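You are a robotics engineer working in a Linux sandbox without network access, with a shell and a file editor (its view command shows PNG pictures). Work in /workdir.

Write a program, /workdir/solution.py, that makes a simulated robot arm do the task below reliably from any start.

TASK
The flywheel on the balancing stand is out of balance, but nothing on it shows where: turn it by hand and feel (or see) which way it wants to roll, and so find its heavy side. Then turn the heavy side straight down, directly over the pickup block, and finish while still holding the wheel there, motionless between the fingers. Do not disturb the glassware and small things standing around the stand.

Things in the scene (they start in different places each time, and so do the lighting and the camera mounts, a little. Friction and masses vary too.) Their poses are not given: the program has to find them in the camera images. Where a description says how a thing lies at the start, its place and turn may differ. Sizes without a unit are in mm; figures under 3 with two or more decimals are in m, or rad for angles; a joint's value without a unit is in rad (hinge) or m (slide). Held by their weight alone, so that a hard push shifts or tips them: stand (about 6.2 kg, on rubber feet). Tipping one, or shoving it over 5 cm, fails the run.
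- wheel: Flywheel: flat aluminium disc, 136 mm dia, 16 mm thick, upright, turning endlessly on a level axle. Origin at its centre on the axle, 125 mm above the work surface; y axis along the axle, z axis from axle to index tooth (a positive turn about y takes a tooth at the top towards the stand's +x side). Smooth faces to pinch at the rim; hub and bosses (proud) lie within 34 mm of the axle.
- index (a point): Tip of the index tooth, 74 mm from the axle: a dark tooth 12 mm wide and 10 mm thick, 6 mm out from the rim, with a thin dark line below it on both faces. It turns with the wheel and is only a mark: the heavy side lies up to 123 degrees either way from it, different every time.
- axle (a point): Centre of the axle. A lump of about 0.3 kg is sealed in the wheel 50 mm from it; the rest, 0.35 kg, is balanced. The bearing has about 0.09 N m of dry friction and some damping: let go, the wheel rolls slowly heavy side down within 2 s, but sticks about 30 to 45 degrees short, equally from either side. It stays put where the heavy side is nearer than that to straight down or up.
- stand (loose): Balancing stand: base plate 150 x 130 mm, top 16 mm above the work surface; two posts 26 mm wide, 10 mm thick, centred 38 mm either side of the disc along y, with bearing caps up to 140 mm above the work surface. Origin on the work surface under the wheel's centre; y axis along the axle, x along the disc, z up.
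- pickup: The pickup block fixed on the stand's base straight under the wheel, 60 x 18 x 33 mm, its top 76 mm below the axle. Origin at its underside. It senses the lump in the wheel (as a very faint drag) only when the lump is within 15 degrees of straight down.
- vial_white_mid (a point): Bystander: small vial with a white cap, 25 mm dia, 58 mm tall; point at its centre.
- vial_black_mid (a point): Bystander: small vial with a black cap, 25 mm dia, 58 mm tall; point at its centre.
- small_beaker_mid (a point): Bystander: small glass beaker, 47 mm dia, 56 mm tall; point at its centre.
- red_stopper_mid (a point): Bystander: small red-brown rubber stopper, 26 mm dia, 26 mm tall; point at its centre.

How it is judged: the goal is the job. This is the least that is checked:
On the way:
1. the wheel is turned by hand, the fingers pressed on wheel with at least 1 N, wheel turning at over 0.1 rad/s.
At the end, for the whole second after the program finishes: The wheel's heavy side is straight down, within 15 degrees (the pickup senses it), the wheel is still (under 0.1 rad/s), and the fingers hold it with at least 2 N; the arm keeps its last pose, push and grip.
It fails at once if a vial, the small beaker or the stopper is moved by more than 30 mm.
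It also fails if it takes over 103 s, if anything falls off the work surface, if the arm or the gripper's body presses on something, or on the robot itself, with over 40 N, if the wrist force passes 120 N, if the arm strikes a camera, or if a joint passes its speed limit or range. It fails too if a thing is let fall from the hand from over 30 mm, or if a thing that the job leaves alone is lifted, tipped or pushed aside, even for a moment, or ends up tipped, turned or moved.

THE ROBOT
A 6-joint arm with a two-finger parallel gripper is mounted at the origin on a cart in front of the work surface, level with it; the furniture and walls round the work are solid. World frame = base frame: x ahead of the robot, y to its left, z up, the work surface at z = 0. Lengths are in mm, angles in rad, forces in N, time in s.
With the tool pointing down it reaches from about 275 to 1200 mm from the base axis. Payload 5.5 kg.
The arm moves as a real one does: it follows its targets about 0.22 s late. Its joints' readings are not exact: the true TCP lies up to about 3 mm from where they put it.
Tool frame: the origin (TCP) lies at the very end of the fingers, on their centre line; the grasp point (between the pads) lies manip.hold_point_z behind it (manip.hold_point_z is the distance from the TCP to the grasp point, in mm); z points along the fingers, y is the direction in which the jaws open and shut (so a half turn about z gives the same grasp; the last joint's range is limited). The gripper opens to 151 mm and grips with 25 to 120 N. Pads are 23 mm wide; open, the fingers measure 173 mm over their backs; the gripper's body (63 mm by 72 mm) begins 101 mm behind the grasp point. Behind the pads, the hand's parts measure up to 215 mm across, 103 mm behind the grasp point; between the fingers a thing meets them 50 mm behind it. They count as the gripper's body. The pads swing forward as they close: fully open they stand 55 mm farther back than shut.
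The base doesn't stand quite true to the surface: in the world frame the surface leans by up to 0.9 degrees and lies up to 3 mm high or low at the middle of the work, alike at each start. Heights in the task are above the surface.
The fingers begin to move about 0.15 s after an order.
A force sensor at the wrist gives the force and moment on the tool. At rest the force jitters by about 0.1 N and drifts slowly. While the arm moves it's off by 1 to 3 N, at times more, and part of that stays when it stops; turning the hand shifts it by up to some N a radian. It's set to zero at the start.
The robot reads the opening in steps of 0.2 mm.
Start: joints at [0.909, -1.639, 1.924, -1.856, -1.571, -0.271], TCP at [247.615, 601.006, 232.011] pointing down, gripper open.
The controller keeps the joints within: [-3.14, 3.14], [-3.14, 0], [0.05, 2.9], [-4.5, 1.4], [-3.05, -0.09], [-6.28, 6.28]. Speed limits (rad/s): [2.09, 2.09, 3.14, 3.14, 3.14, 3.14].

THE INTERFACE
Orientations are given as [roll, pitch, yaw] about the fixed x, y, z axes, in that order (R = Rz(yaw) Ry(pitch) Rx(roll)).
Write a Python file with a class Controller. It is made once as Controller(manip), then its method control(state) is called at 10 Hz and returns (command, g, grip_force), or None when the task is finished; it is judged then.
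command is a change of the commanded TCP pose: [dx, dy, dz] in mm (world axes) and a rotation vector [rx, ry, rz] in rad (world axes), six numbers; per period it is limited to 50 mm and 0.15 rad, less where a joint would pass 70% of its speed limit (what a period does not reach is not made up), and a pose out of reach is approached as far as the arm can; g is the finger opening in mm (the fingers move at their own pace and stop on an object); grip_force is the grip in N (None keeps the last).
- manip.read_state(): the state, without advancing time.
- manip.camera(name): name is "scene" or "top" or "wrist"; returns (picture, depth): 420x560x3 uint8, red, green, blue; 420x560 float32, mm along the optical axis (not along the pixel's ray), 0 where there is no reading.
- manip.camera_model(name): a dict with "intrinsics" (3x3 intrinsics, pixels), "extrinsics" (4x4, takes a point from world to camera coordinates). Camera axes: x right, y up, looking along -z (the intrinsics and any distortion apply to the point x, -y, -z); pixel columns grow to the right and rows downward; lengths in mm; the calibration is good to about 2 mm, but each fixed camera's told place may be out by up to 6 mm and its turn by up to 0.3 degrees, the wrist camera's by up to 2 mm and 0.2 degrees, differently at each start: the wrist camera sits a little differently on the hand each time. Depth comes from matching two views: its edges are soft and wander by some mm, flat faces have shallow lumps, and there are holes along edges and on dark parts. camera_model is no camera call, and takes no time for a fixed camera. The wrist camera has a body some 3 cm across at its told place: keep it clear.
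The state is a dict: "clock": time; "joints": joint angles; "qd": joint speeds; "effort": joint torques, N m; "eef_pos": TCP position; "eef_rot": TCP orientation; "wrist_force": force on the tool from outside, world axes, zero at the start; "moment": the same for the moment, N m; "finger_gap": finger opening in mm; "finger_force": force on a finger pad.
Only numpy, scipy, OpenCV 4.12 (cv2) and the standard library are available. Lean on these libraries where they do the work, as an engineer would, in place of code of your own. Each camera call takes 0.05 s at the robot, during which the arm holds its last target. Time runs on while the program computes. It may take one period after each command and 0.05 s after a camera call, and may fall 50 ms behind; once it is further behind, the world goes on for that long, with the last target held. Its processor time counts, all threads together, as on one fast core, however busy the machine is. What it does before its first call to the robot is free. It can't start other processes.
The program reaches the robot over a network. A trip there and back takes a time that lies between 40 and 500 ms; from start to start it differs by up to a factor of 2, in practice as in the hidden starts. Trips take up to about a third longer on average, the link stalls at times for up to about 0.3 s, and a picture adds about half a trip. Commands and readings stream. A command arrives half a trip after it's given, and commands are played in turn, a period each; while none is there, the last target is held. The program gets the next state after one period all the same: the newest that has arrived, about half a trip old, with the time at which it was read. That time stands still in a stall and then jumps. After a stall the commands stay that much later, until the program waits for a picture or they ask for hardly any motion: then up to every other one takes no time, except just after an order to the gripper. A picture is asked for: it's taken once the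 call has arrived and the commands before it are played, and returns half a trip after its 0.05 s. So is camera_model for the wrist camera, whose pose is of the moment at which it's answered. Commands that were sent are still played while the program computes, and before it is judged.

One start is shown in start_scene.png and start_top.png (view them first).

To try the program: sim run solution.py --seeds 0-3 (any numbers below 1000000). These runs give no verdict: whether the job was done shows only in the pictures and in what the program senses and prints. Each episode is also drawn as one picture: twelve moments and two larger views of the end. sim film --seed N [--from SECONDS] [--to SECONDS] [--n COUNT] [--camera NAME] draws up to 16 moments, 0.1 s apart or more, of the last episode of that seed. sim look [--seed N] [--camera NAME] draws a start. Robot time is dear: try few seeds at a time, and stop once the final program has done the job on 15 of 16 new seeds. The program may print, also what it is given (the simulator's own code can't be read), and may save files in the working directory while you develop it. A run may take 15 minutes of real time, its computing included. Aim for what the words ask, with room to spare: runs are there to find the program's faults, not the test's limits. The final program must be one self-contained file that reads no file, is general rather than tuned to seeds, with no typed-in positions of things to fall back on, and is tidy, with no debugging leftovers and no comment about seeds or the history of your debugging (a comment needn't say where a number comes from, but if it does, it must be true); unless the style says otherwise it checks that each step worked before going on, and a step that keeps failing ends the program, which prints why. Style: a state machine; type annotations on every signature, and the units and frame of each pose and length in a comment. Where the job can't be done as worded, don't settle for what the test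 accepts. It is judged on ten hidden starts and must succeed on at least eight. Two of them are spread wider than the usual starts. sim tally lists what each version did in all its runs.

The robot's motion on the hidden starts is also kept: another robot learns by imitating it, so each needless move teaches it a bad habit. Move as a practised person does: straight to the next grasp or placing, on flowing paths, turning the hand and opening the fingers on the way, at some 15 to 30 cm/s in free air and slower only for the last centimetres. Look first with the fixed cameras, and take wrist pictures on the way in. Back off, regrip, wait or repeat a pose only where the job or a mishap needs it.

View /workdir/start_scene.png

View /workdir/start_top.png

```bash
cd /workdir; ls -la; sim --help; sim run --help; sim look --help; sim film --help; nproc; python3 -V; python3 -c "import matplotlib; print(matplotlib.__version__)"
```

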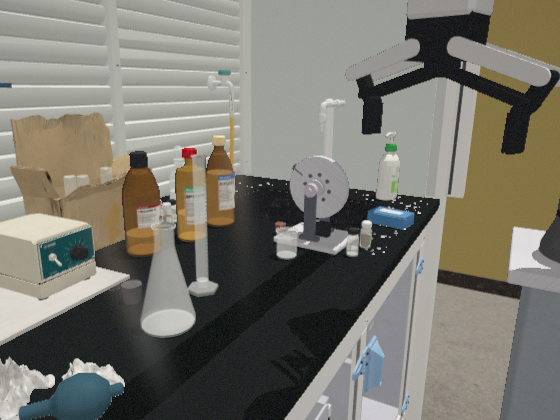

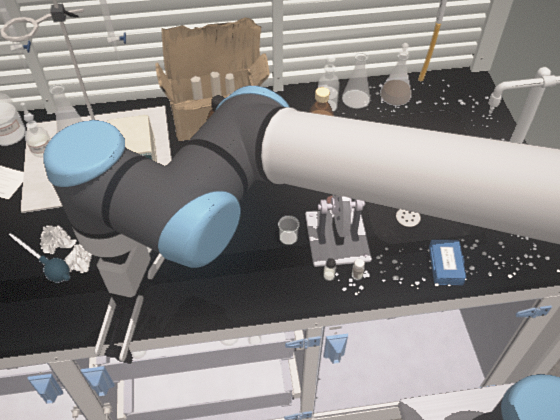

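```text
total 772
drwxr-xr-x  3 agent agent   4096 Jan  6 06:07 .
drwxr-xr-x 23 root  root    4096 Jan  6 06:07 ..
drwxr-xr-x  2 agent agent   4096 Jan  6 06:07 pics
-rw-r--r--  1 agent agent 373539 Jan  1  1970 start_scene.png
-rw-r--r--  1 agent agent 398172 Jan  1  1970 start_top.png
usage: sim [-h] {run,look,film,tally} ...

positional arguments:
  {run,look,film,tally}

options:
  -h, --help            show this help message and exit
usage: sim run [-h] [--seeds SEEDS] [--film] program

positional arguments:
  program

options:
  -h, --help     show this help message and exit
  --seeds SEEDS
  --film
usage: sim look [-h] [--seed SEED] [--camera CAMERA]

options:
  -h, --help       show this help message and exit
  --seed SEED
  --camera CAMERA
usage: sim film [-h] [--seed SEED] [--from START] [--to STOP] [--n N]
                [--camera CAMERA]

options:
  -h, --help       show this help message and exit
  --seed SEED
  --from START
  --to STOP
  --n N
  --camera CAMERA
4
Python 3.13.15
Traceback (most recent call last):
  File "<string>", line 1, in <module>
    import matplotlib; print(matplotlib.__version__)
    ^^^^^^^^^^^^^^^^^
ModuleNotFoundError: No module named 'matplotlib'
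```

```bash
cd /workdir; for s in 1 2 3 4 5 6; do sim look --seed $s --camera scene; sim look --seed $s --camera top; done; sim look --seed 1 --camera wrist; ls pics; sim tally
```

```text
picture: /workdir/pics/look_1.png
picture: /workdir/pics/look_2.png
picture: /workdir/pics/look_3.png
picture: /workdir/pics/look_4.png
picture: /workdir/pics/look_5.png
picture: /workdir/pics/look_6.png
picture: /workdir/pics/look_7.png
picture: /workdir/pics/look_8.png
picture: /workdir/pics/look_9.png
picture: /workdir/pics/look_10.png
picture: /workdir/pics/look_11.png
picture: /workdir/pics/look_12.png
picture: /workdir/pics/look_13.png
look_1.png
look_10.png
look_11.png
look_12.png
look_13.png
look_2.png
look_3.png
look_4.png
look_5.png
look_6.png
look_7.png
look_8.png
look_9.png
no runs yet
```

```bash
cd /workdir; python3 -c "
import cv2,numpy as np
I=[cv2.imread(f'pics/look_{i}.png') for i in range(1,14)]
print(I[0].shape)
I=[cv2.resize(i,(560,420)) for i in I]
cv2.imwrite('m.png',np.vstack([np.hstack(I[k:k+4]) for k in (0,4,8)]))"
```

View /workdir/m.png

View /workdir/pics/look_13.png

```text
(420, 560, 3)
```

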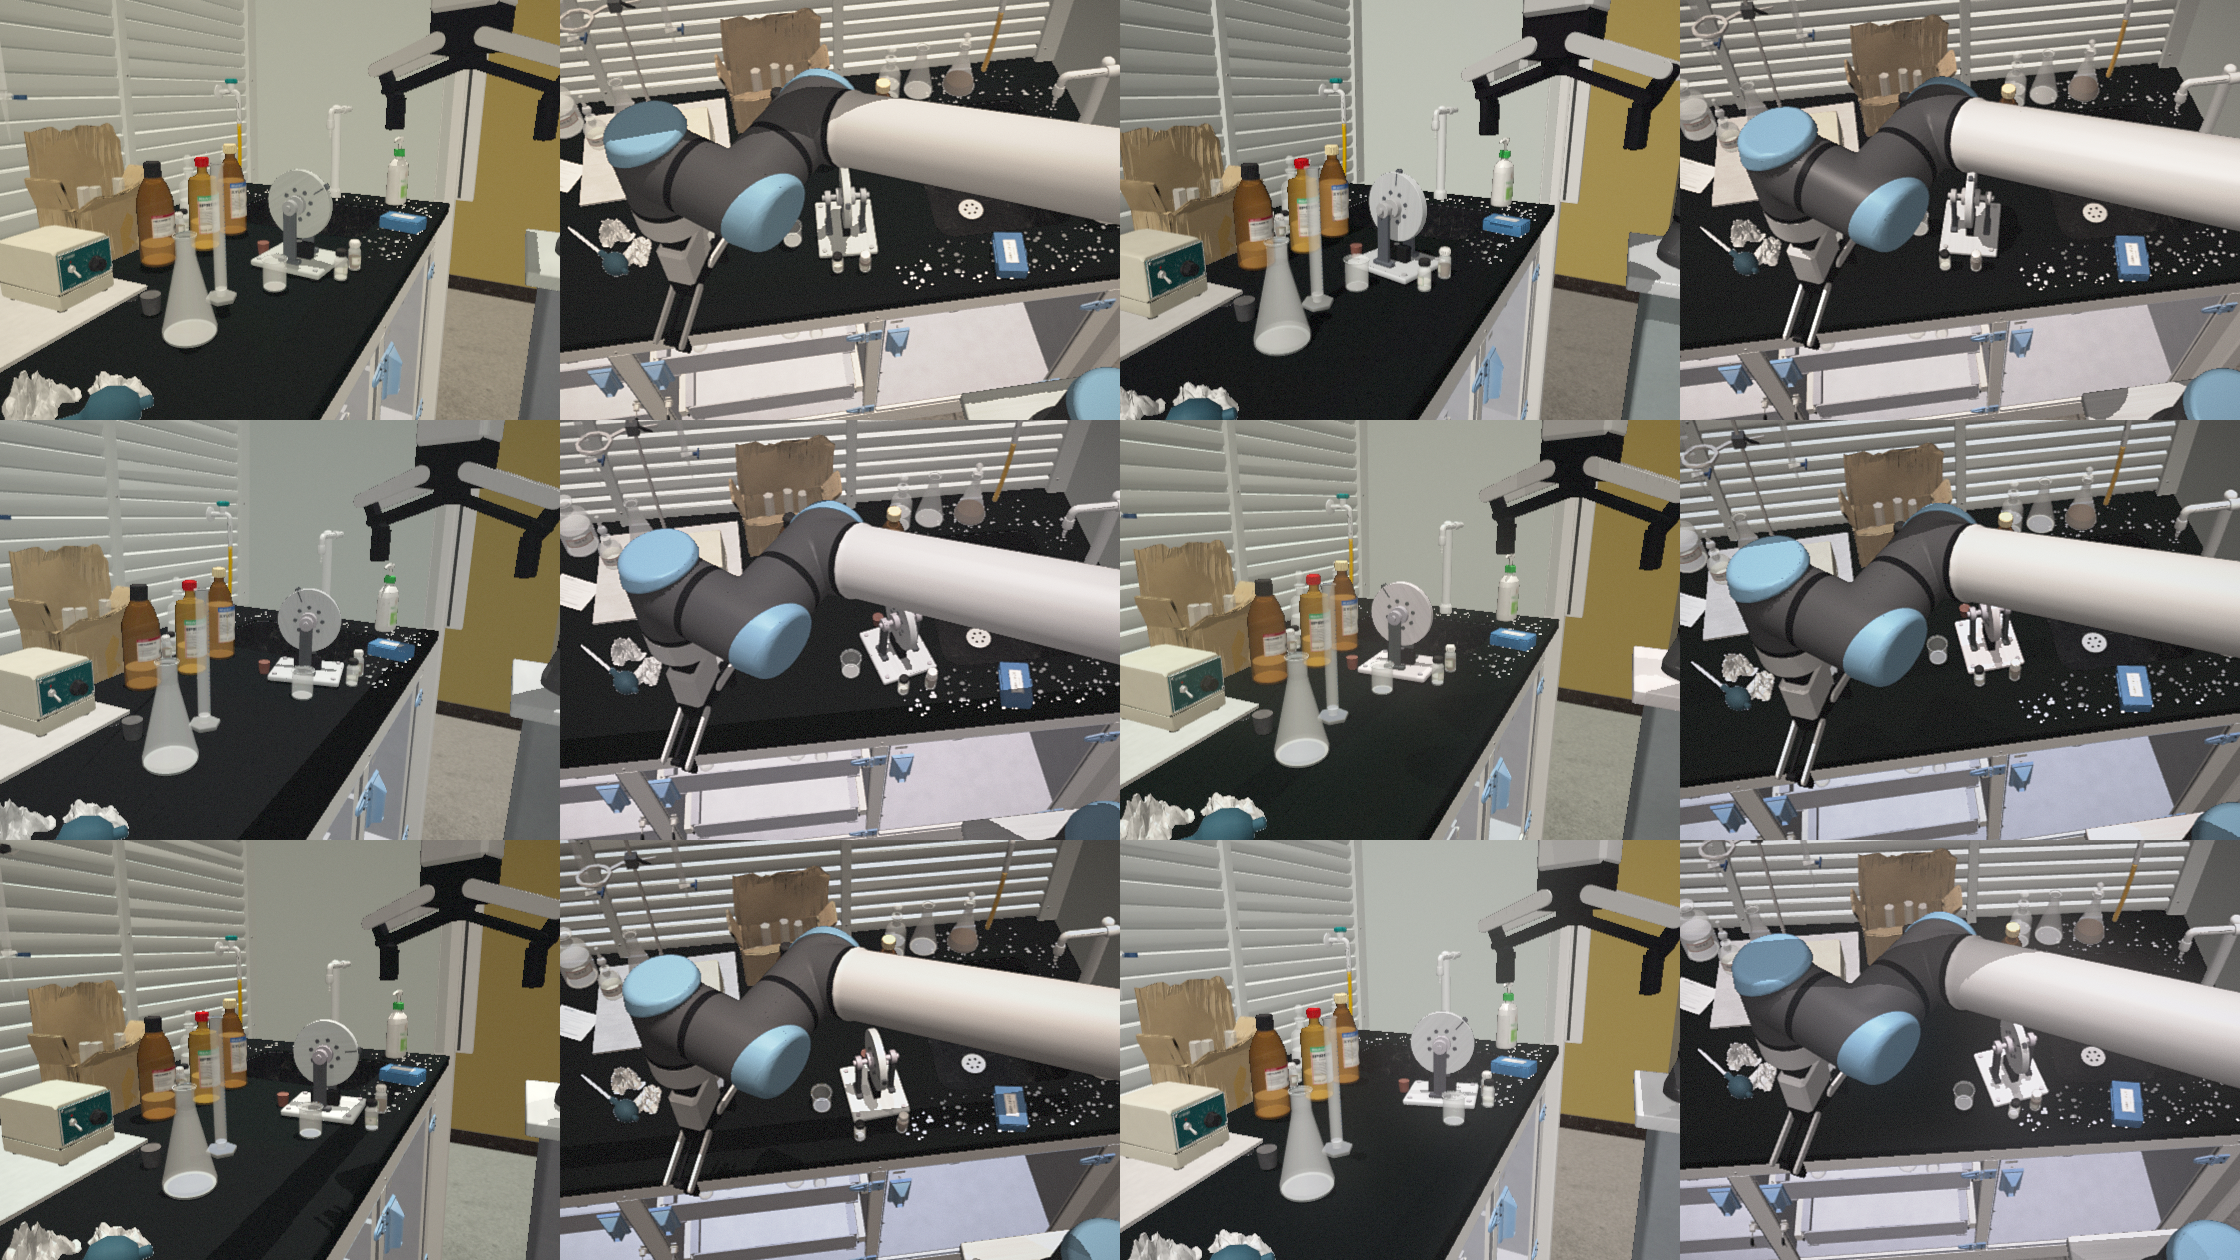

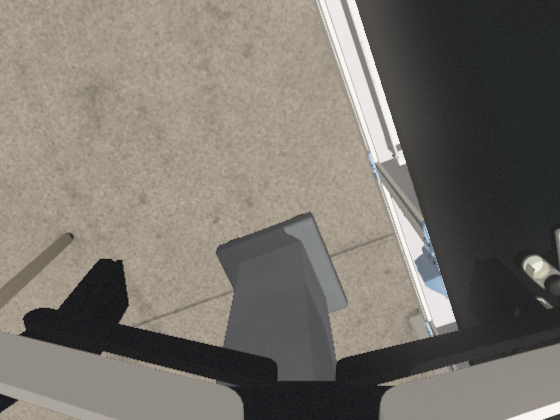

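```bash
cd /workdir; mkdir -p d; cat > probe0.py <<'E'
import pickle, glob, numpy as np
class Controller:
    def __init__(s, m): s.m=m
    def control(s, st):
        m=s.m; D={'st':st}
        print(st, m.hold_point_z)
        for c in ('scene','scene','top','wrist'):
            im,d=m.camera(c); D.setdefault(c,[]).append((im,d,m.camera_model(c))); print(c,m.read_state()['clock'])
        pickle.dump(D,open('/workdir/d/s_%d.pkl'%int(abs(D['scene'][0][2]['extrinsics'][0][3])*1000),'wb'))
        print({c:D[c][0][2] for c in ('scene','top','wrist')})
        return None
E
sim run probe0.py --seeds 0-5 2>&1 | cut -c1-600 | head -120; ls -lt d
```

```text
seed 0: ran (2.1 s)
  peaks (forces smoothed over 0.04 s; joint_speed as a share of its limit): {'wrist_N': 0.03, 'joint_speed': 0.0}
  printed:
    {'clock': 0.0, 'joints': array([ 0.90899278, -1.6387038 ,  1.92421382, -1.85629741, -1.57080086,
           -0.27101872]), 'qd': array([ 0.00042333, -0.00048826, -0.00172933,  0.00032209, -0.00170589,
            0.00011331]), 'effort': array([ 1.50551291e-02, -3.91341389e+01, -4.73796969e+01, -4.57597453e+00,
            1.49656506e-02,  2.87179517e-03]), 'eef_pos': array([247.61360361, 600.99667741, 232.00371156]), 'eef_rot': array([3.14159068e+00, 9.82594142e-06, 1.18001150e+00]), 'wrist_force': array([0., 0., 0.]), 'moment': array([-6.73817462e-05, -9.48082696e-04,  5.73505083e-04]), 'finger_force': 0.0, 'finger_gap': 150.72} 18.0
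    scene 0.1333
    scene 0.3167
    top 0.4917
    wrist 0.7583
    {'scene': {'intrinsics': array([[451.05701153,   0.        , 283.39813715],
           [  0.        , 451.05701153, 205.19602714],
           [  0.        ,   0.        ,   1.        ]]), 'extrinsics': array([[-9.06649071e-01, -4.21431742e-01, -1.95639970e-02,
             6.24393218e+02],
           [ 7.70238667e-02, -2.10942658e-01,  9.74459090e-01,
            -9.60299215e+01],
           [-4.14794873e-01,  8.81985534e-01,  2.23711268e-01,
            -9.48222220e+02],
           [ 0.00000000e+00,  0.00000000e+00,  0.00000000e+00,
             1.00000000e+00]])}, 'top': {'intrinsics': array([[619.75564303,   0.        , 276.78264996],
           [  0.        , 619.75564303, 204.33107104],
           [  0.        ,   0.        ,   1.        ]]), 'extrinsics': array([[-1.04119669e-01, -9.94415247e-01,  1.72455979e-02,
             4.21658667e+02],
           [ 7.77335202e-01, -7.05493475e-02,  6.25118207e-01,
            -4.94212997e+02],
           [-6.20410411e-01,  7.84927113e-02,  7.80339552e-01,
            -1.10043170e+03],
           [ 0.00000000e+00,  0.00000000e+00,  0.00000000e+00,
             1.00000000e+00]])}, 'wrist': {'intrinsics': array([[440.90650387,   0.        , 283.22236944],
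           [  0.        , 440.90650387, 207.1143435 ],
           [  0.        ,   0.        ,   1.        ]]), 'extrinsics': array([[ 9.24455676e-01, -3.81287454e-01, -1.25735775e-03,
             7.48025802e+00],
           [ 3.54730786e-01,  8.61267191e-01, -3.63847352e-01,
            -5.33709902e+02],
           [ 1.39813352e-01,  3.35914726e-01,  9.31457741e-01,
            -6.96475836e+02],
           [ 0.00000000e+00,  0.00000000e+00,  0.00000000e+00,
             1.00000000e+00]])}}
seed 1: ran (2.24 s)
  peaks (forces smoothed over 0.04 s; joint_speed as a share of its limit): {'wrist_N': 0.03, 'joint_speed': 0.0}
  printed:
    {'clock': 0.0, 'joints': array([ 0.9090015 , -1.63869581,  1.92420165, -1.85630609, -1.5707984 ,
           -0.27099564]), 'qd': array([-2.34512402e-04, -2.45297960e-05, -1.58902505e-03,  6.78413340e-04,
            1.24669196e-04,  9.43351258e-04]), 'effort': array([ 1.66032810e-02, -3.91435005e+01, -4.73761635e+01, -4.57491431e+00,
            2.28546883e-02,  6.66434398e-03]), 'eef_pos': array([247.61415863, 601.00788598, 232.00787291]), 'eef_rot': array([ 3.14158961e+00, -3.22234188e-06,  1.17999714e+00]), 'wrist_force': array([0., 0., 0.]), 'moment': array([0.01098882, 0.00732546, 0.00414071]), 'finger_force': 0.0, 'finger_gap': 150.72} 18.0
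    scene 0.1583
    scene 0.3583
    top 0.575
    wrist 0.8917
    {'scene': {'intrinsics': array([[451.05701153,   0.        , 283.39813715],
           [  0.        , 451.05701153, 205.19602714],
           [  0.        ,   0.        ,   1.        ]]), 'extrinsics': array([[-8.88686485e-01, -4.58514375e-01,  9.48156285e-04,
             6.77467508e+02],
           [ 1.08432666e-01, -2.08152630e-01,  9.72067302e-01,
            -1.04223960e+02],
           [-4.45509471e-01,  8.63965885e-01,  2.34700365e-01,
            -9.36015936e+02],
           [ 0.00000000e+00,  0.00000000e+00,  0.00000000e+00,
             1.00000000e+00]])}, 'top': {'intrinsics': array([[619.75564303,   0.        , 276.78264996],
           [  0.        , 619.75564303, 204.33107104],
           [  0.        ,   0.        ,   1.        ]]), 'extrinsics': array([[-1.39131159e-01, -9.90272459e-01, -1.72579218e-03,
             4.22122804e+02],
           [ 7.84827273e-01, -1.11328984e-01,  6.09632684e-01,
            -4.53515202e+02],
           [-6.03894587e-01,  8.34644529e-02,  7.92682164e-01,
            -1.10868529e+03],
           [ 0.00000000e+00,  0.00000000e+00,  0.00000000e+00,
             1.00000000e+00]])}, 'wrist': {'intrinsics': array([[440.90650387,   0.        , 283.22236944],
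           [  0.        , 440.90650387, 207.1143435 ],
           [  0.        ,   0.        ,   1.        ]]), 'extrinsics': array([[ 9.24455725e-01, -3.81287334e-01, -1.25754726e-03,
             7.48157479e+00],
           [ 3.54730573e-01,  8.61267172e-01, -3.63847603e-01,
            -5.33710321e+02],
           [ 1.39813567e-01,  3.35914909e-01,  9.31457643e-01,
            -6.96473903e+02],
           [ 0.00000000e+00,  0.00000000e+00,  0.00000000e+00,
             1.00000000e+00]])}}
seed 2: ran (2.13 s)
  peaks (forces smoothed over 0.04 s; joint_speed as a share of its limit): {'wrist_N': 0.03, 'joint_speed': 0.0}
  printed:
    {'clock': 0.0, 'joints': array([ 0.90901325, -1.63869551,  1.92420726, -1.85629822, -1.57080789,
           -0.27098864]), 'qd': array([-0.00035314, -0.00061847, -0.00017175,  0.00106123, -0.00033627,
           -0.00058618]), 'effort': array([ 1.50807759e-02, -3.91497935e+01, -4.73799759e+01, -4.57611685e+00,
            1.56134464e-02, -5.12644907e-03]), 'eef_pos': array([247.60623604, 601.00350953, 232.00299307]), 'eef_rot': array([3.14158415e+00, 1.25984574e-05, 1.18000189e+00]), 'wrist_force': array([0., 0., 0.]), 'moment': array([-0.00016869,  0.00159644,  0.00120386]), 'finger_force': 0.0, 'finger_gap': 150.72} 18.0
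    scene 0.1417
    scene 0.325
    top 0.5167
    wrist 0.7917
    {'scene': {'intrinsics': array([[451.05701153,   0.        , 283.39813715],
           [  0.        , 451.05701153, 205.19602714],
           [  0.        ,   0.        ,   1.        ]]), 'extrinsics': array([[-8.95393250e-01, -4.45199271e-01,  8.27867734e-03,
             6.34827385e+02],
           [ 1.13972975e-01, -2.11172509e-01,  9.70781300e-01,
            -1.09117415e+02],
           [-4.30442898e-01,  8.70174569e-01,  2.39823124e-01,
            -9.41690064e+02],
           [ 0.00000000e+00,  0.00000000e+00,  0.00000000e+00,
             1.00000000e+00]])}, 'top': {'intrinsics': array([[619.75564303,   0.        , 276.78264996],
           [  0.        , 619.75564303, 204.33107104],
           [  0.        ,   0.        ,   1.        ]]), 'extrinsics': array([[-1.25584247e-01, -9.92062841e-01, -6.31797571e-03,
             4.23087136e+02],
           [ 7.81541723e-01, -1.02853243e-01,  6.15315972e-01,
            -4.72627164e+02],
           [-6.11081935e-01,  7.23362317e-02,  7.88255249e-01,
            -1.13099226e+03],
           [ 0.00000000e+00,  0.00000000e+00,  0.00000000e+00,
             1.00000000e+00]])}, 'wrist': {'intrinsics': array([[440.90650387,   0.        , 283.22236944],
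           [  0.        , 440.90650387, 207.1143435 ],
           [  0.        ,   0.        ,   1.        ]]), 'extrinsics': array([[ 9.24455612e-01, -3.81287608e-01, -1.25747611e-03,
             7.48476067e+00],
           [ 3.54730864e-01,  8.61267089e-01, -3.63847517e-01,
            -5.33713248e+02],
           [ 1.39813572e-01,  3.35914814e-01,  9.31457676e-01,
            -6.96471311e+02],
           [ 0.00000000e+00,  0.00000000e+00,  0.00000000e+00,
             1.00000000e+00]])}}
seed 3: ran (2.21 s)
  peaks (forces smoothed over 0.04 s; joint_speed as a share of its limit): {'wrist_N': 0.03, 'joint_speed': 0.0}
  printed:
total 38616
-rw-r--r-- 1 agent agent 6587906 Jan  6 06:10 s_680610.pkl
-rw-r--r-- 1 agent agent 6587906 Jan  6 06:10 s_656814.pkl
-rw-r--r-- 1 agent agent 6587906 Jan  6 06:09 s_624393.pkl
-rw-r--r-- 1 agent agent 6587906 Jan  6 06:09 s_634827.pkl
-rw-r--r-- 1 agent agent 6587906 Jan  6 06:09 s_677467.pkl
-rw-r--r-- 1 agent agent 6587906 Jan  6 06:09 s_648351.pkl
```

```bash
cd /workdir; cat > ana.py <<'E'
import pickle,glob,cv2,numpy as np
from scipy.spatial.transform import Rotation as Ro
np.set_printoptions(precision=2,suppress=True,linewidth=150)
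def cloud(d,m):
    K=m['intrinsics'];T=np.linalg.inv(m['extrinsics'])
    v,u=np.mgrid[:420,:560]
    P=np.stack([(u-K[0,2])/K[0,0]*d,-(v-K[1,2])/K[1,1]*d,-d],-1)
    return P@T[:3,:3].T+T[:3,3]
if __name__=='__main__':
  rows=[]
  for f in sorted(glob.glob('d/s_*.pkl')):
    D=pickle.load(open(f,'rb'))
    im,d,m=D['scene'][0];P=cloud(d,m)
    print(np.linalg.inv(m['extrinsics'])[:3,3],np.linalg.inv(D['top'][0][2]['extrinsics'])[:3,3])
    c=im[140:300,230:390,::-1]
    dd=cv2.applyColorMap(np.clip((d[140:300,230:390]-850)/400*255,0,255).astype('u1'),cv2.COLORMAP_TURBO)
    top=np.zeros((640,640,3),'u1')
    k=(d>0)&(P[...,2]>20)&(P[...,2]<400)
    for p in P[k]:
        a,b=int(640-(p[0]-350)),int(320-p[1]+0)
        if 0<=a<640 and 0<=b<640: top[a,b]=(255,0,0) if p[2]<70 else (0,255,0) if p[2]<200 else (0,0,255)
    rows.append(np.vstack([cv2.resize(c,(640,640),interpolation=cv2.INTER_CUBIC),cv2.resize(dd,(640,640),interpolation=0),top]))
  st=D['st'];R=Ro.from_euler('xyz',st['eef_rot']).as_matrix();T=np.linalg.inv(D['wrist'][0][2]['extrinsics'])
  print(R.T@(T[:3,3]-st['eef_pos']),R.T@T[:3,:3])
  cv2.imwrite('m.png',np.hstack(rows[:3]));cv2.imwrite('m2.png',np.hstack(rows[3:]))
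E
python3 ana.py
```

View /workdir/m.png

View /workdir/m2.png

```text
[ 180.18 1079.2   317.92] [-254.65  470.81 1160.38]
[ 175.51 1079.02  326.51] [-268.62  452.93 1185.  ]
[ 185.06 1090.75  330.63] [-253.36  452.43 1179.93]
[ 191.54 1101.71  341.95] [-252.67  458.22 1152.67]
[ 196.35 1097.62  320.35] [-254.87  460.06 1156.04]
[ 187.09 1106.88  318.82] [-278.28  458.81 1182.65]
[ 100.53   -6.62 -222.54] [[-0.    0.93  0.36]
 [ 1.   -0.    0.  ]
 [ 0.    0.36 -0.93]]
```

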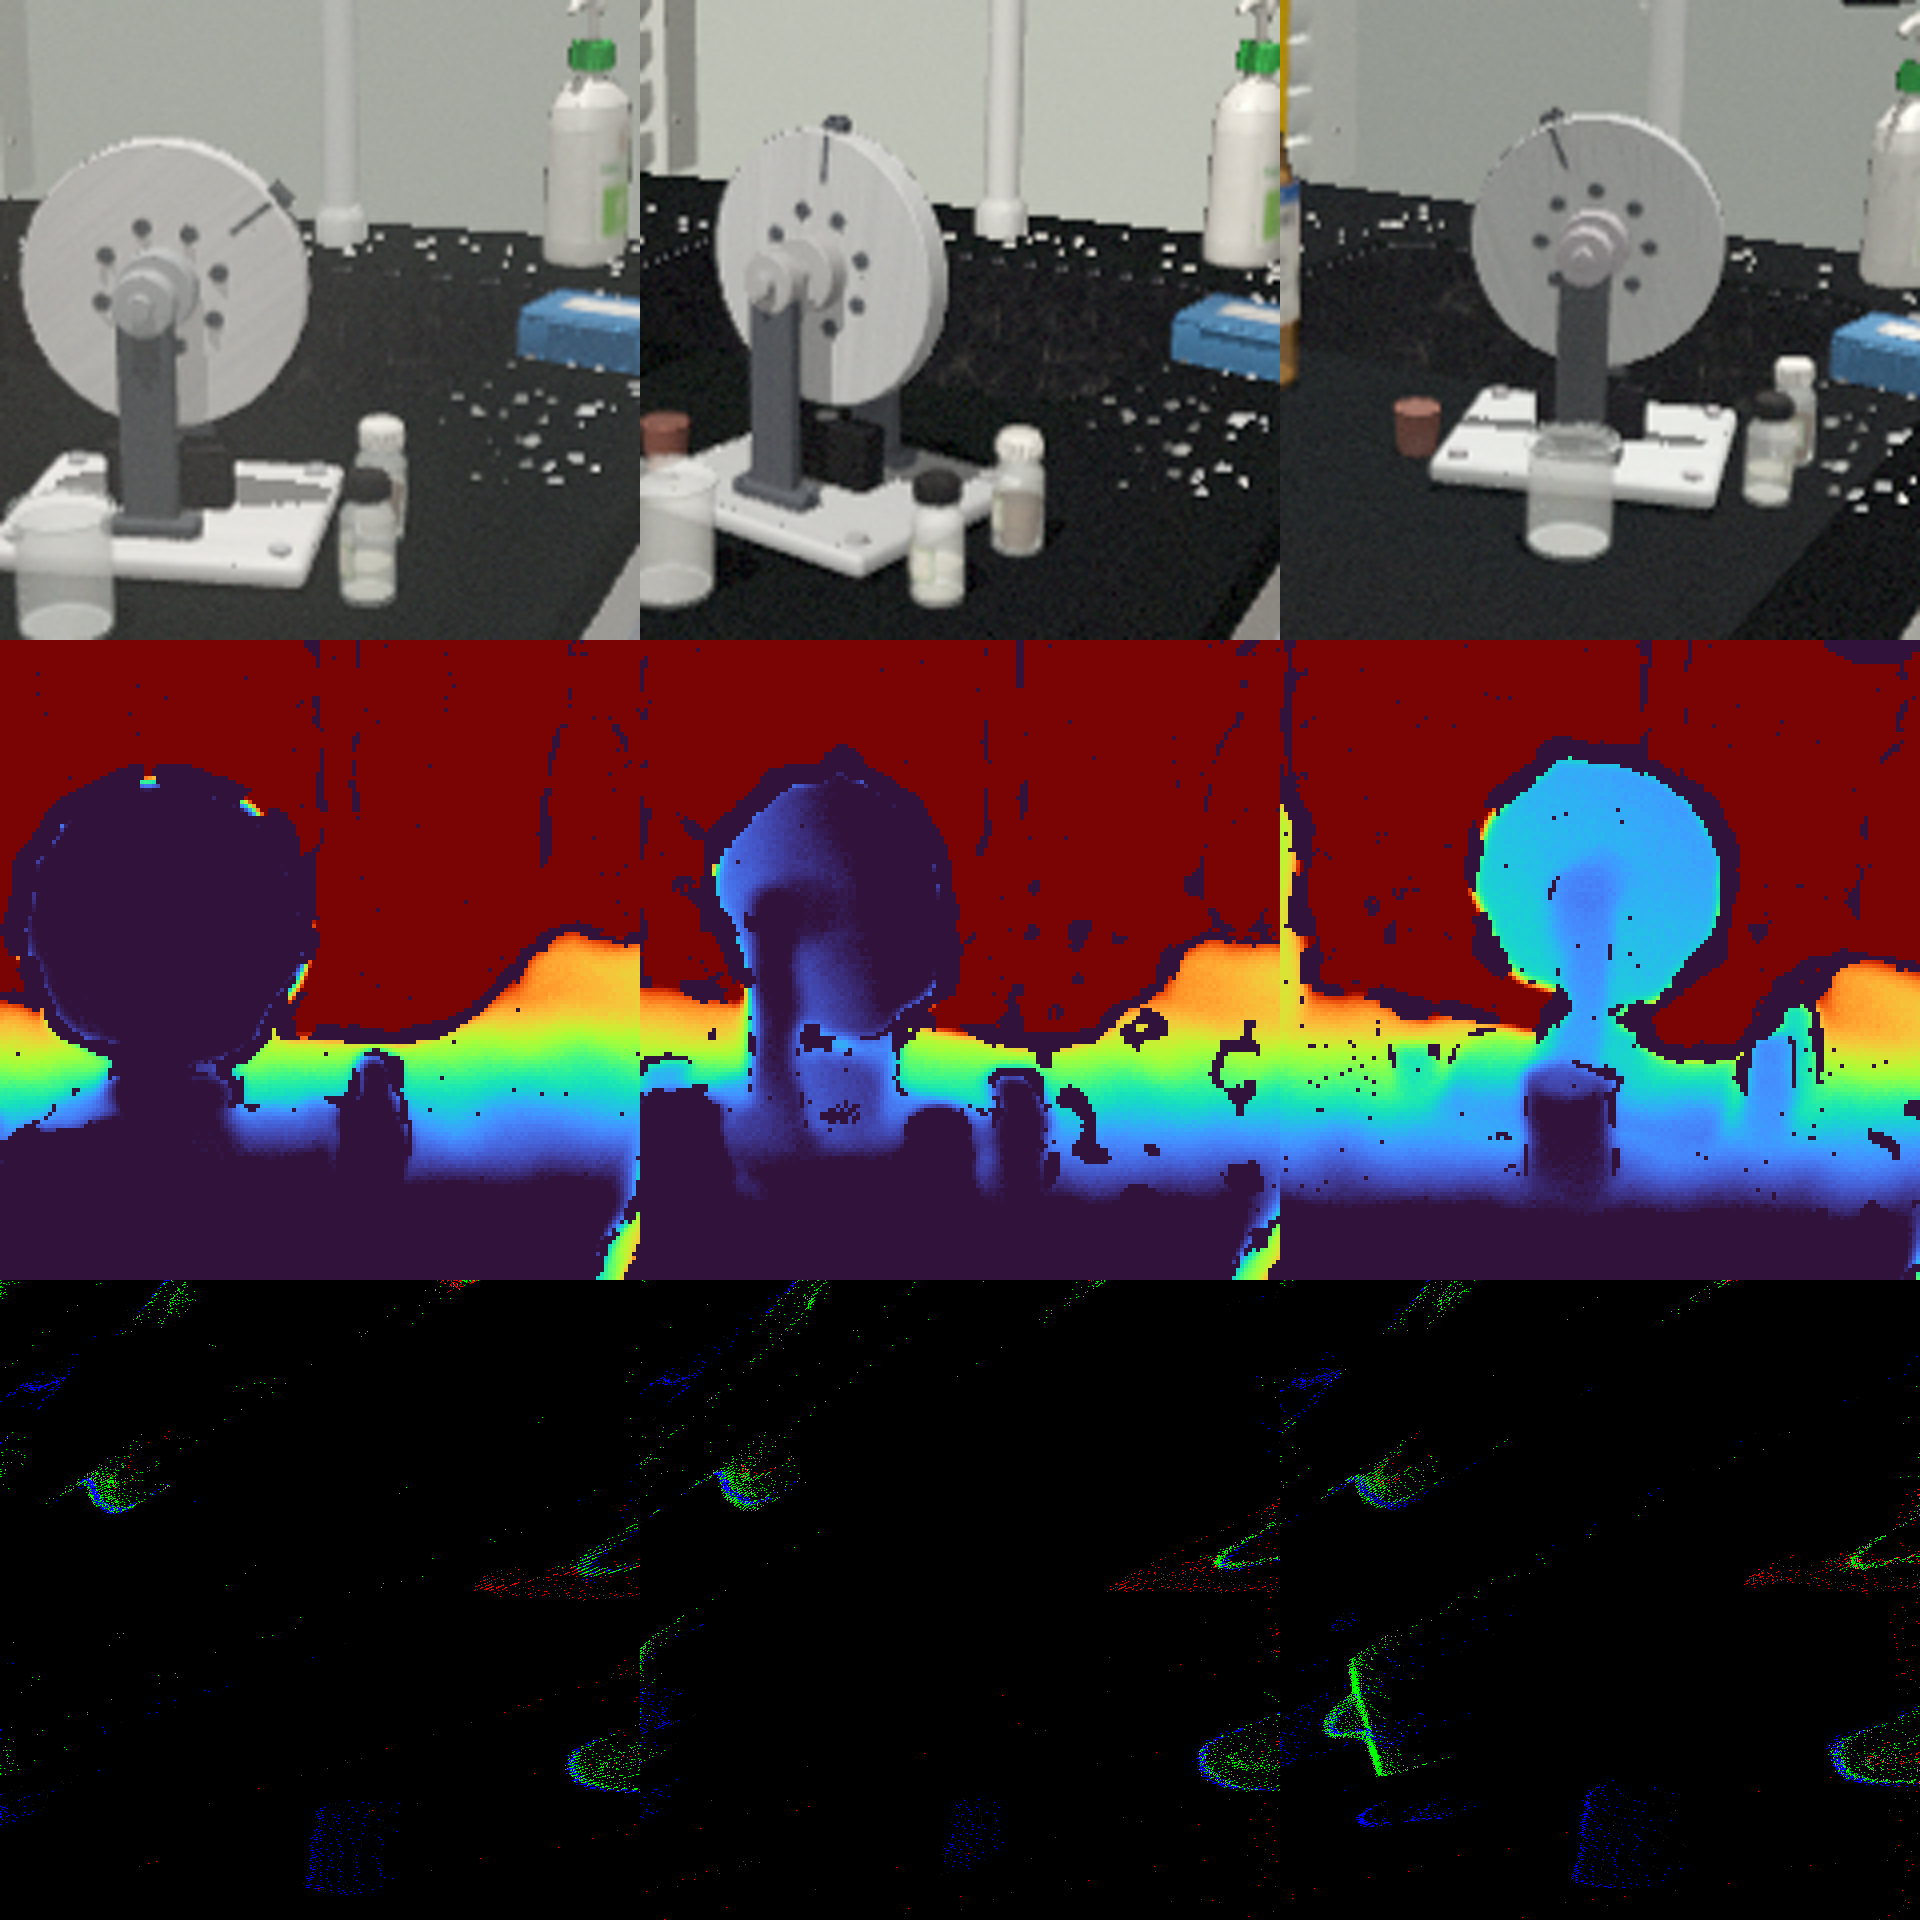

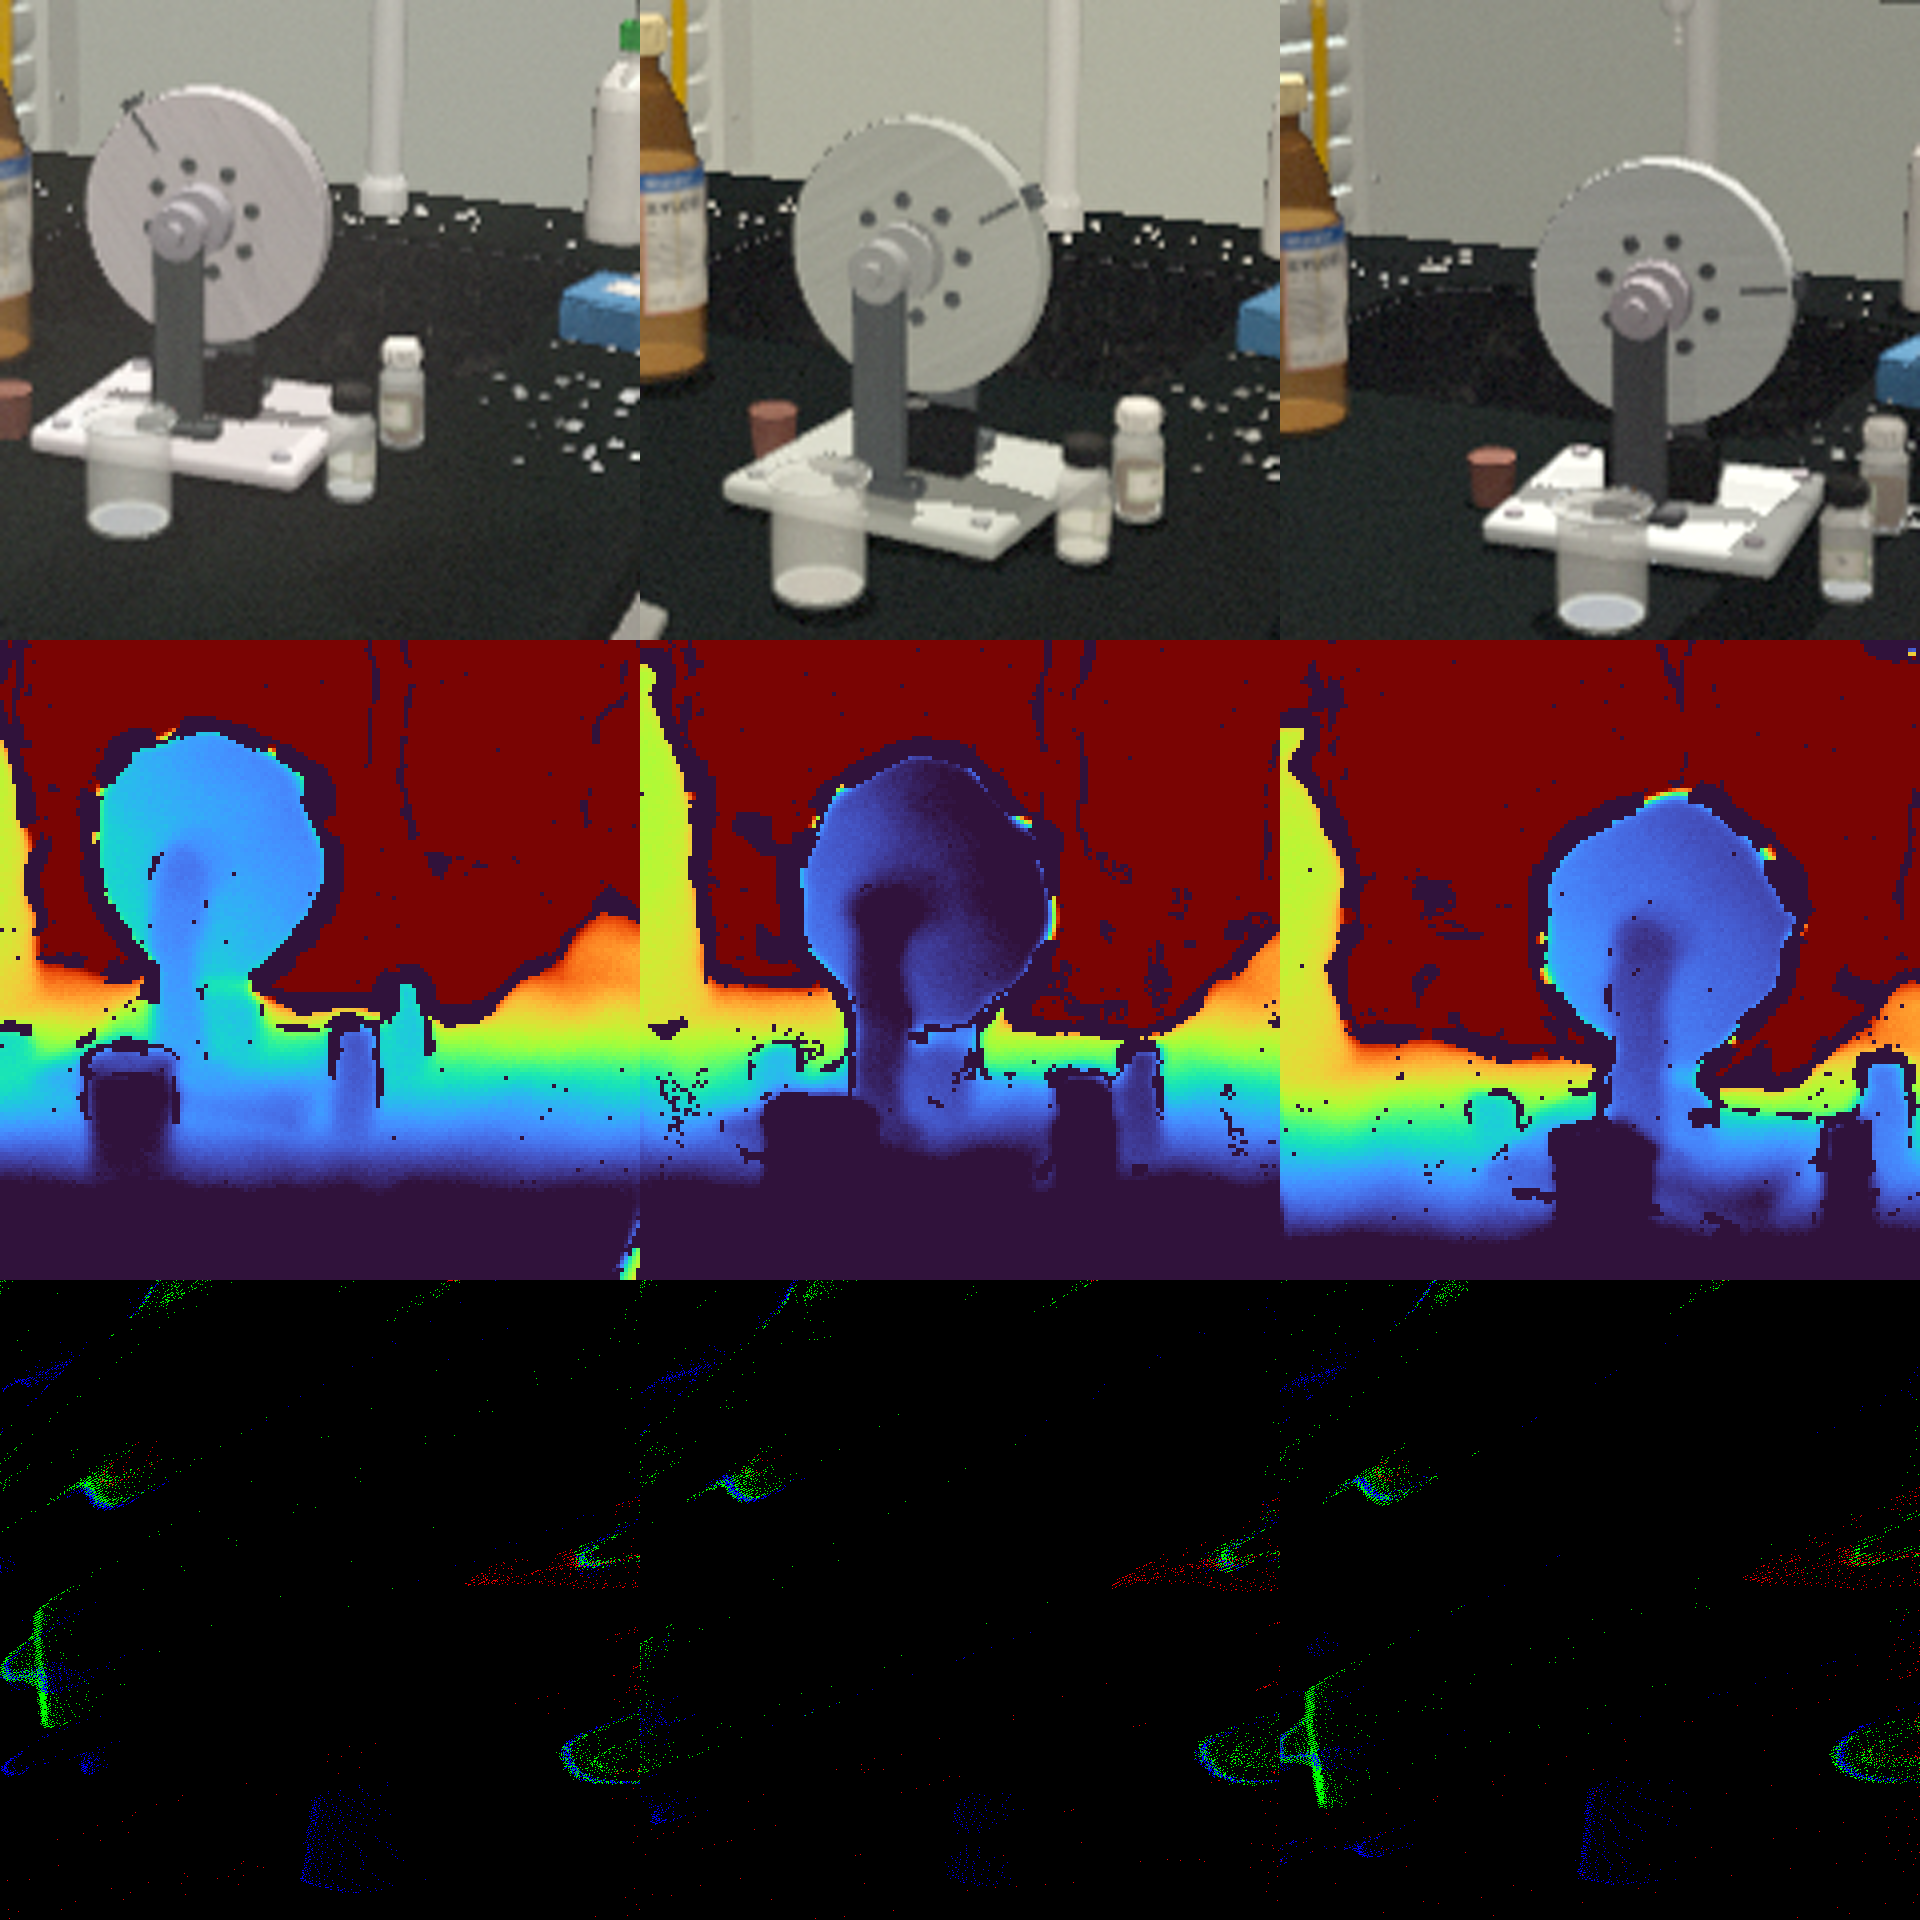

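```bash
cd /workdir; cat > ana2.py <<'E'
from ana import *
from scipy.optimize import least_squares
rows=[]
for f in sorted(glob.glob('d/s_*.pkl')):
    D=pickle.load(open(f,'rb'))
    H=np.zeros((500,500))
    for c in ('scene','top'):
        im,d,m=D[c][0];P=cloud(d,m)
        g=np.abs(cv2.Laplacian(d,-1))<30
        p=P[(d>0)&g&(P[...,2]>15)&(P[...,2]<(500 if c=='scene' else 330))]
        a=((1200-p[:,0])/2).astype(int);b=((800-p[:,1])/2).astype(int);k=(a>=0)&(a<500)&(b>=0)&(b<500)
        np.maximum.at(H,(a[k],b[k]),p[k,2])
    I=cv2.applyColorMap((np.clip(H/400,0,1)*255).astype('u1'),cv2.COLORMAP_TURBO)
    I[::50]=90;I[:,::50]=90
    rows.append(cv2.resize(I,(650,650)))
cv2.imwrite('m.png',np.vstack([np.hstack(rows[:3]),np.hstack(rows[3:])]))
dh=[(180.7,0,np.pi/2),(0,-612.7,0),(0,-571.55,0),(174.15,0,np.pi/2),(119.85,0,-np.pi/2),(116.55,0,0)]
def fk(q):
    T=np.diag([-1.,-1,1,1]);o=[]
    for t,(d,a,al) in zip(q,dh):
        c,s,ca,sa=np.cos(t),np.sin(t),np.cos(al),np.sin(al)
        T=T@np.array([[c,-s*ca,s*sa,a*c],[s,c*ca,-c*sa,a*s],[0,sa,ca,d],[0,0,0,1]]);o.append(T)
    return o
st=D['st'];T=fk(st['joints'])[-1];print(T,st['eef_pos'])
R0=Ro.from_euler('xyz',st['eef_rot']).as_matrix();X=np.eye(4);X[:3,:3]=R0;X[:3,3]=st['eef_pos'];X=np.linalg.inv(T)@X;print(X)
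for yaw in (-.4,0,.4):
  for tilt in (-65,-50,0,35,50):
    R=Ro.from_euler('z',yaw)*Ro.from_euler('y',np.radians(tilt));p=np.array([560,280,125])+R.apply([0,0,44]);Rt=(R*Ro.from_euler('x',np.pi)).as_matrix()
    def r(q):
        A=fk(q)[-1]@X;return np.r_[A[:3,3]-p,200*Ro.from_matrix(A[:3,:3]@Rt.T).as_rotvec()]
    q=least_squares(r,st['joints']).x;print(yaw,tilt,q,fk(q)[4][:3,3],fk(q)[3][:3,3])
E
python3 ana2.py
```

View /workdir/m.png

```text
[[  0.92  -0.38   0.   247.74]
 [ -0.38  -0.92   0.   601.41]
 [  0.    -0.    -1.   514.47]
 [  0.     0.     0.     1.  ]] [247.61 601.01 232.01]
[[  0.     1.     0.     0.04]
 [ -1.     0.     0.     0.42]
 [ -0.     0.     1.   282.46]
 [  0.     0.     0.     1.  ]]
-0.4 -65 [ 0.78 -1.32  2.54 -3.47 -2.57  0.81] [190.37 436.32 312.61] [124.39 370.41 237.33]
-0.4 -50 [ 0.66 -1.6   2.48 -2.99 -2.3   0.85] [247.69 412.08 410.08] [165.85 348.71 349.67]
-0.4 0 [ 0.18 -1.64  2.05 -1.97 -1.57  0.58] [560.41 279.87 568.01] [442.52 258.24 568.01]
-0.4 35 [ 0.01 -1.3   1.69 -1.39 -1.34  0.34] [794.37 180.95 487.65] [693.55 180.09 552.44]
-0.4 50 [-0.03 -1.12  1.54 -1.15 -1.29  0.24] [872.84 147.77 409.44] [792.71 150.2  498.52]
0 -65 [-1.51 -3.97  2.44 -0.16 -0.44 -1.44] [158.68 280.04 312.61] [152.   398.84 298.28]
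0 -50 [ 0.39 -1.74  2.69 -3.35 -1.87  0.26] [220.91 280.04 410.08] [146.47 249.19 321.37]
0 0 [ 0.18 -1.64  2.04 -1.97 -1.57  0.18] [560.42 280.04 568.01] [442.55 258.38 568.01]
0 35 [ 0.13 -1.22  1.58 -1.32 -1.5   0.1 ] [814.45 280.04 487.65] [716.81 267.51 556.01]
0 50 [ 0.12 -1.03  1.4  -1.07 -1.48  0.07] [899.64 280.04 409.44] [822.81 271.1  500.99]
0.4 -65 [-0.3  -1.36  3.01 -4.24 -0.95 -0.34] [190.34 123.75 312.61] [130.78 142.03 210.22]
0.4 -50 [-0.11 -1.97  2.8  -3.2  -1.19 -0.34] [247.66 147.99 410.08] [165.11 157.06 323.68]
0.4 0 [ 0.18 -1.64  2.04 -1.97 -1.57 -0.22] [560.38 280.2  568.01] [442.5  258.51 568.01]
0.4 35 [ 0.25 -1.19  1.54 -1.31 -1.66 -0.13] [794.35 379.12 487.65] [698.76 355.11 555.84]
0.4 50 [ 0.26 -0.99  1.34 -1.05 -1.68 -0.09] [872.81 412.3  409.44] [797.93 392.38 500.87]
```

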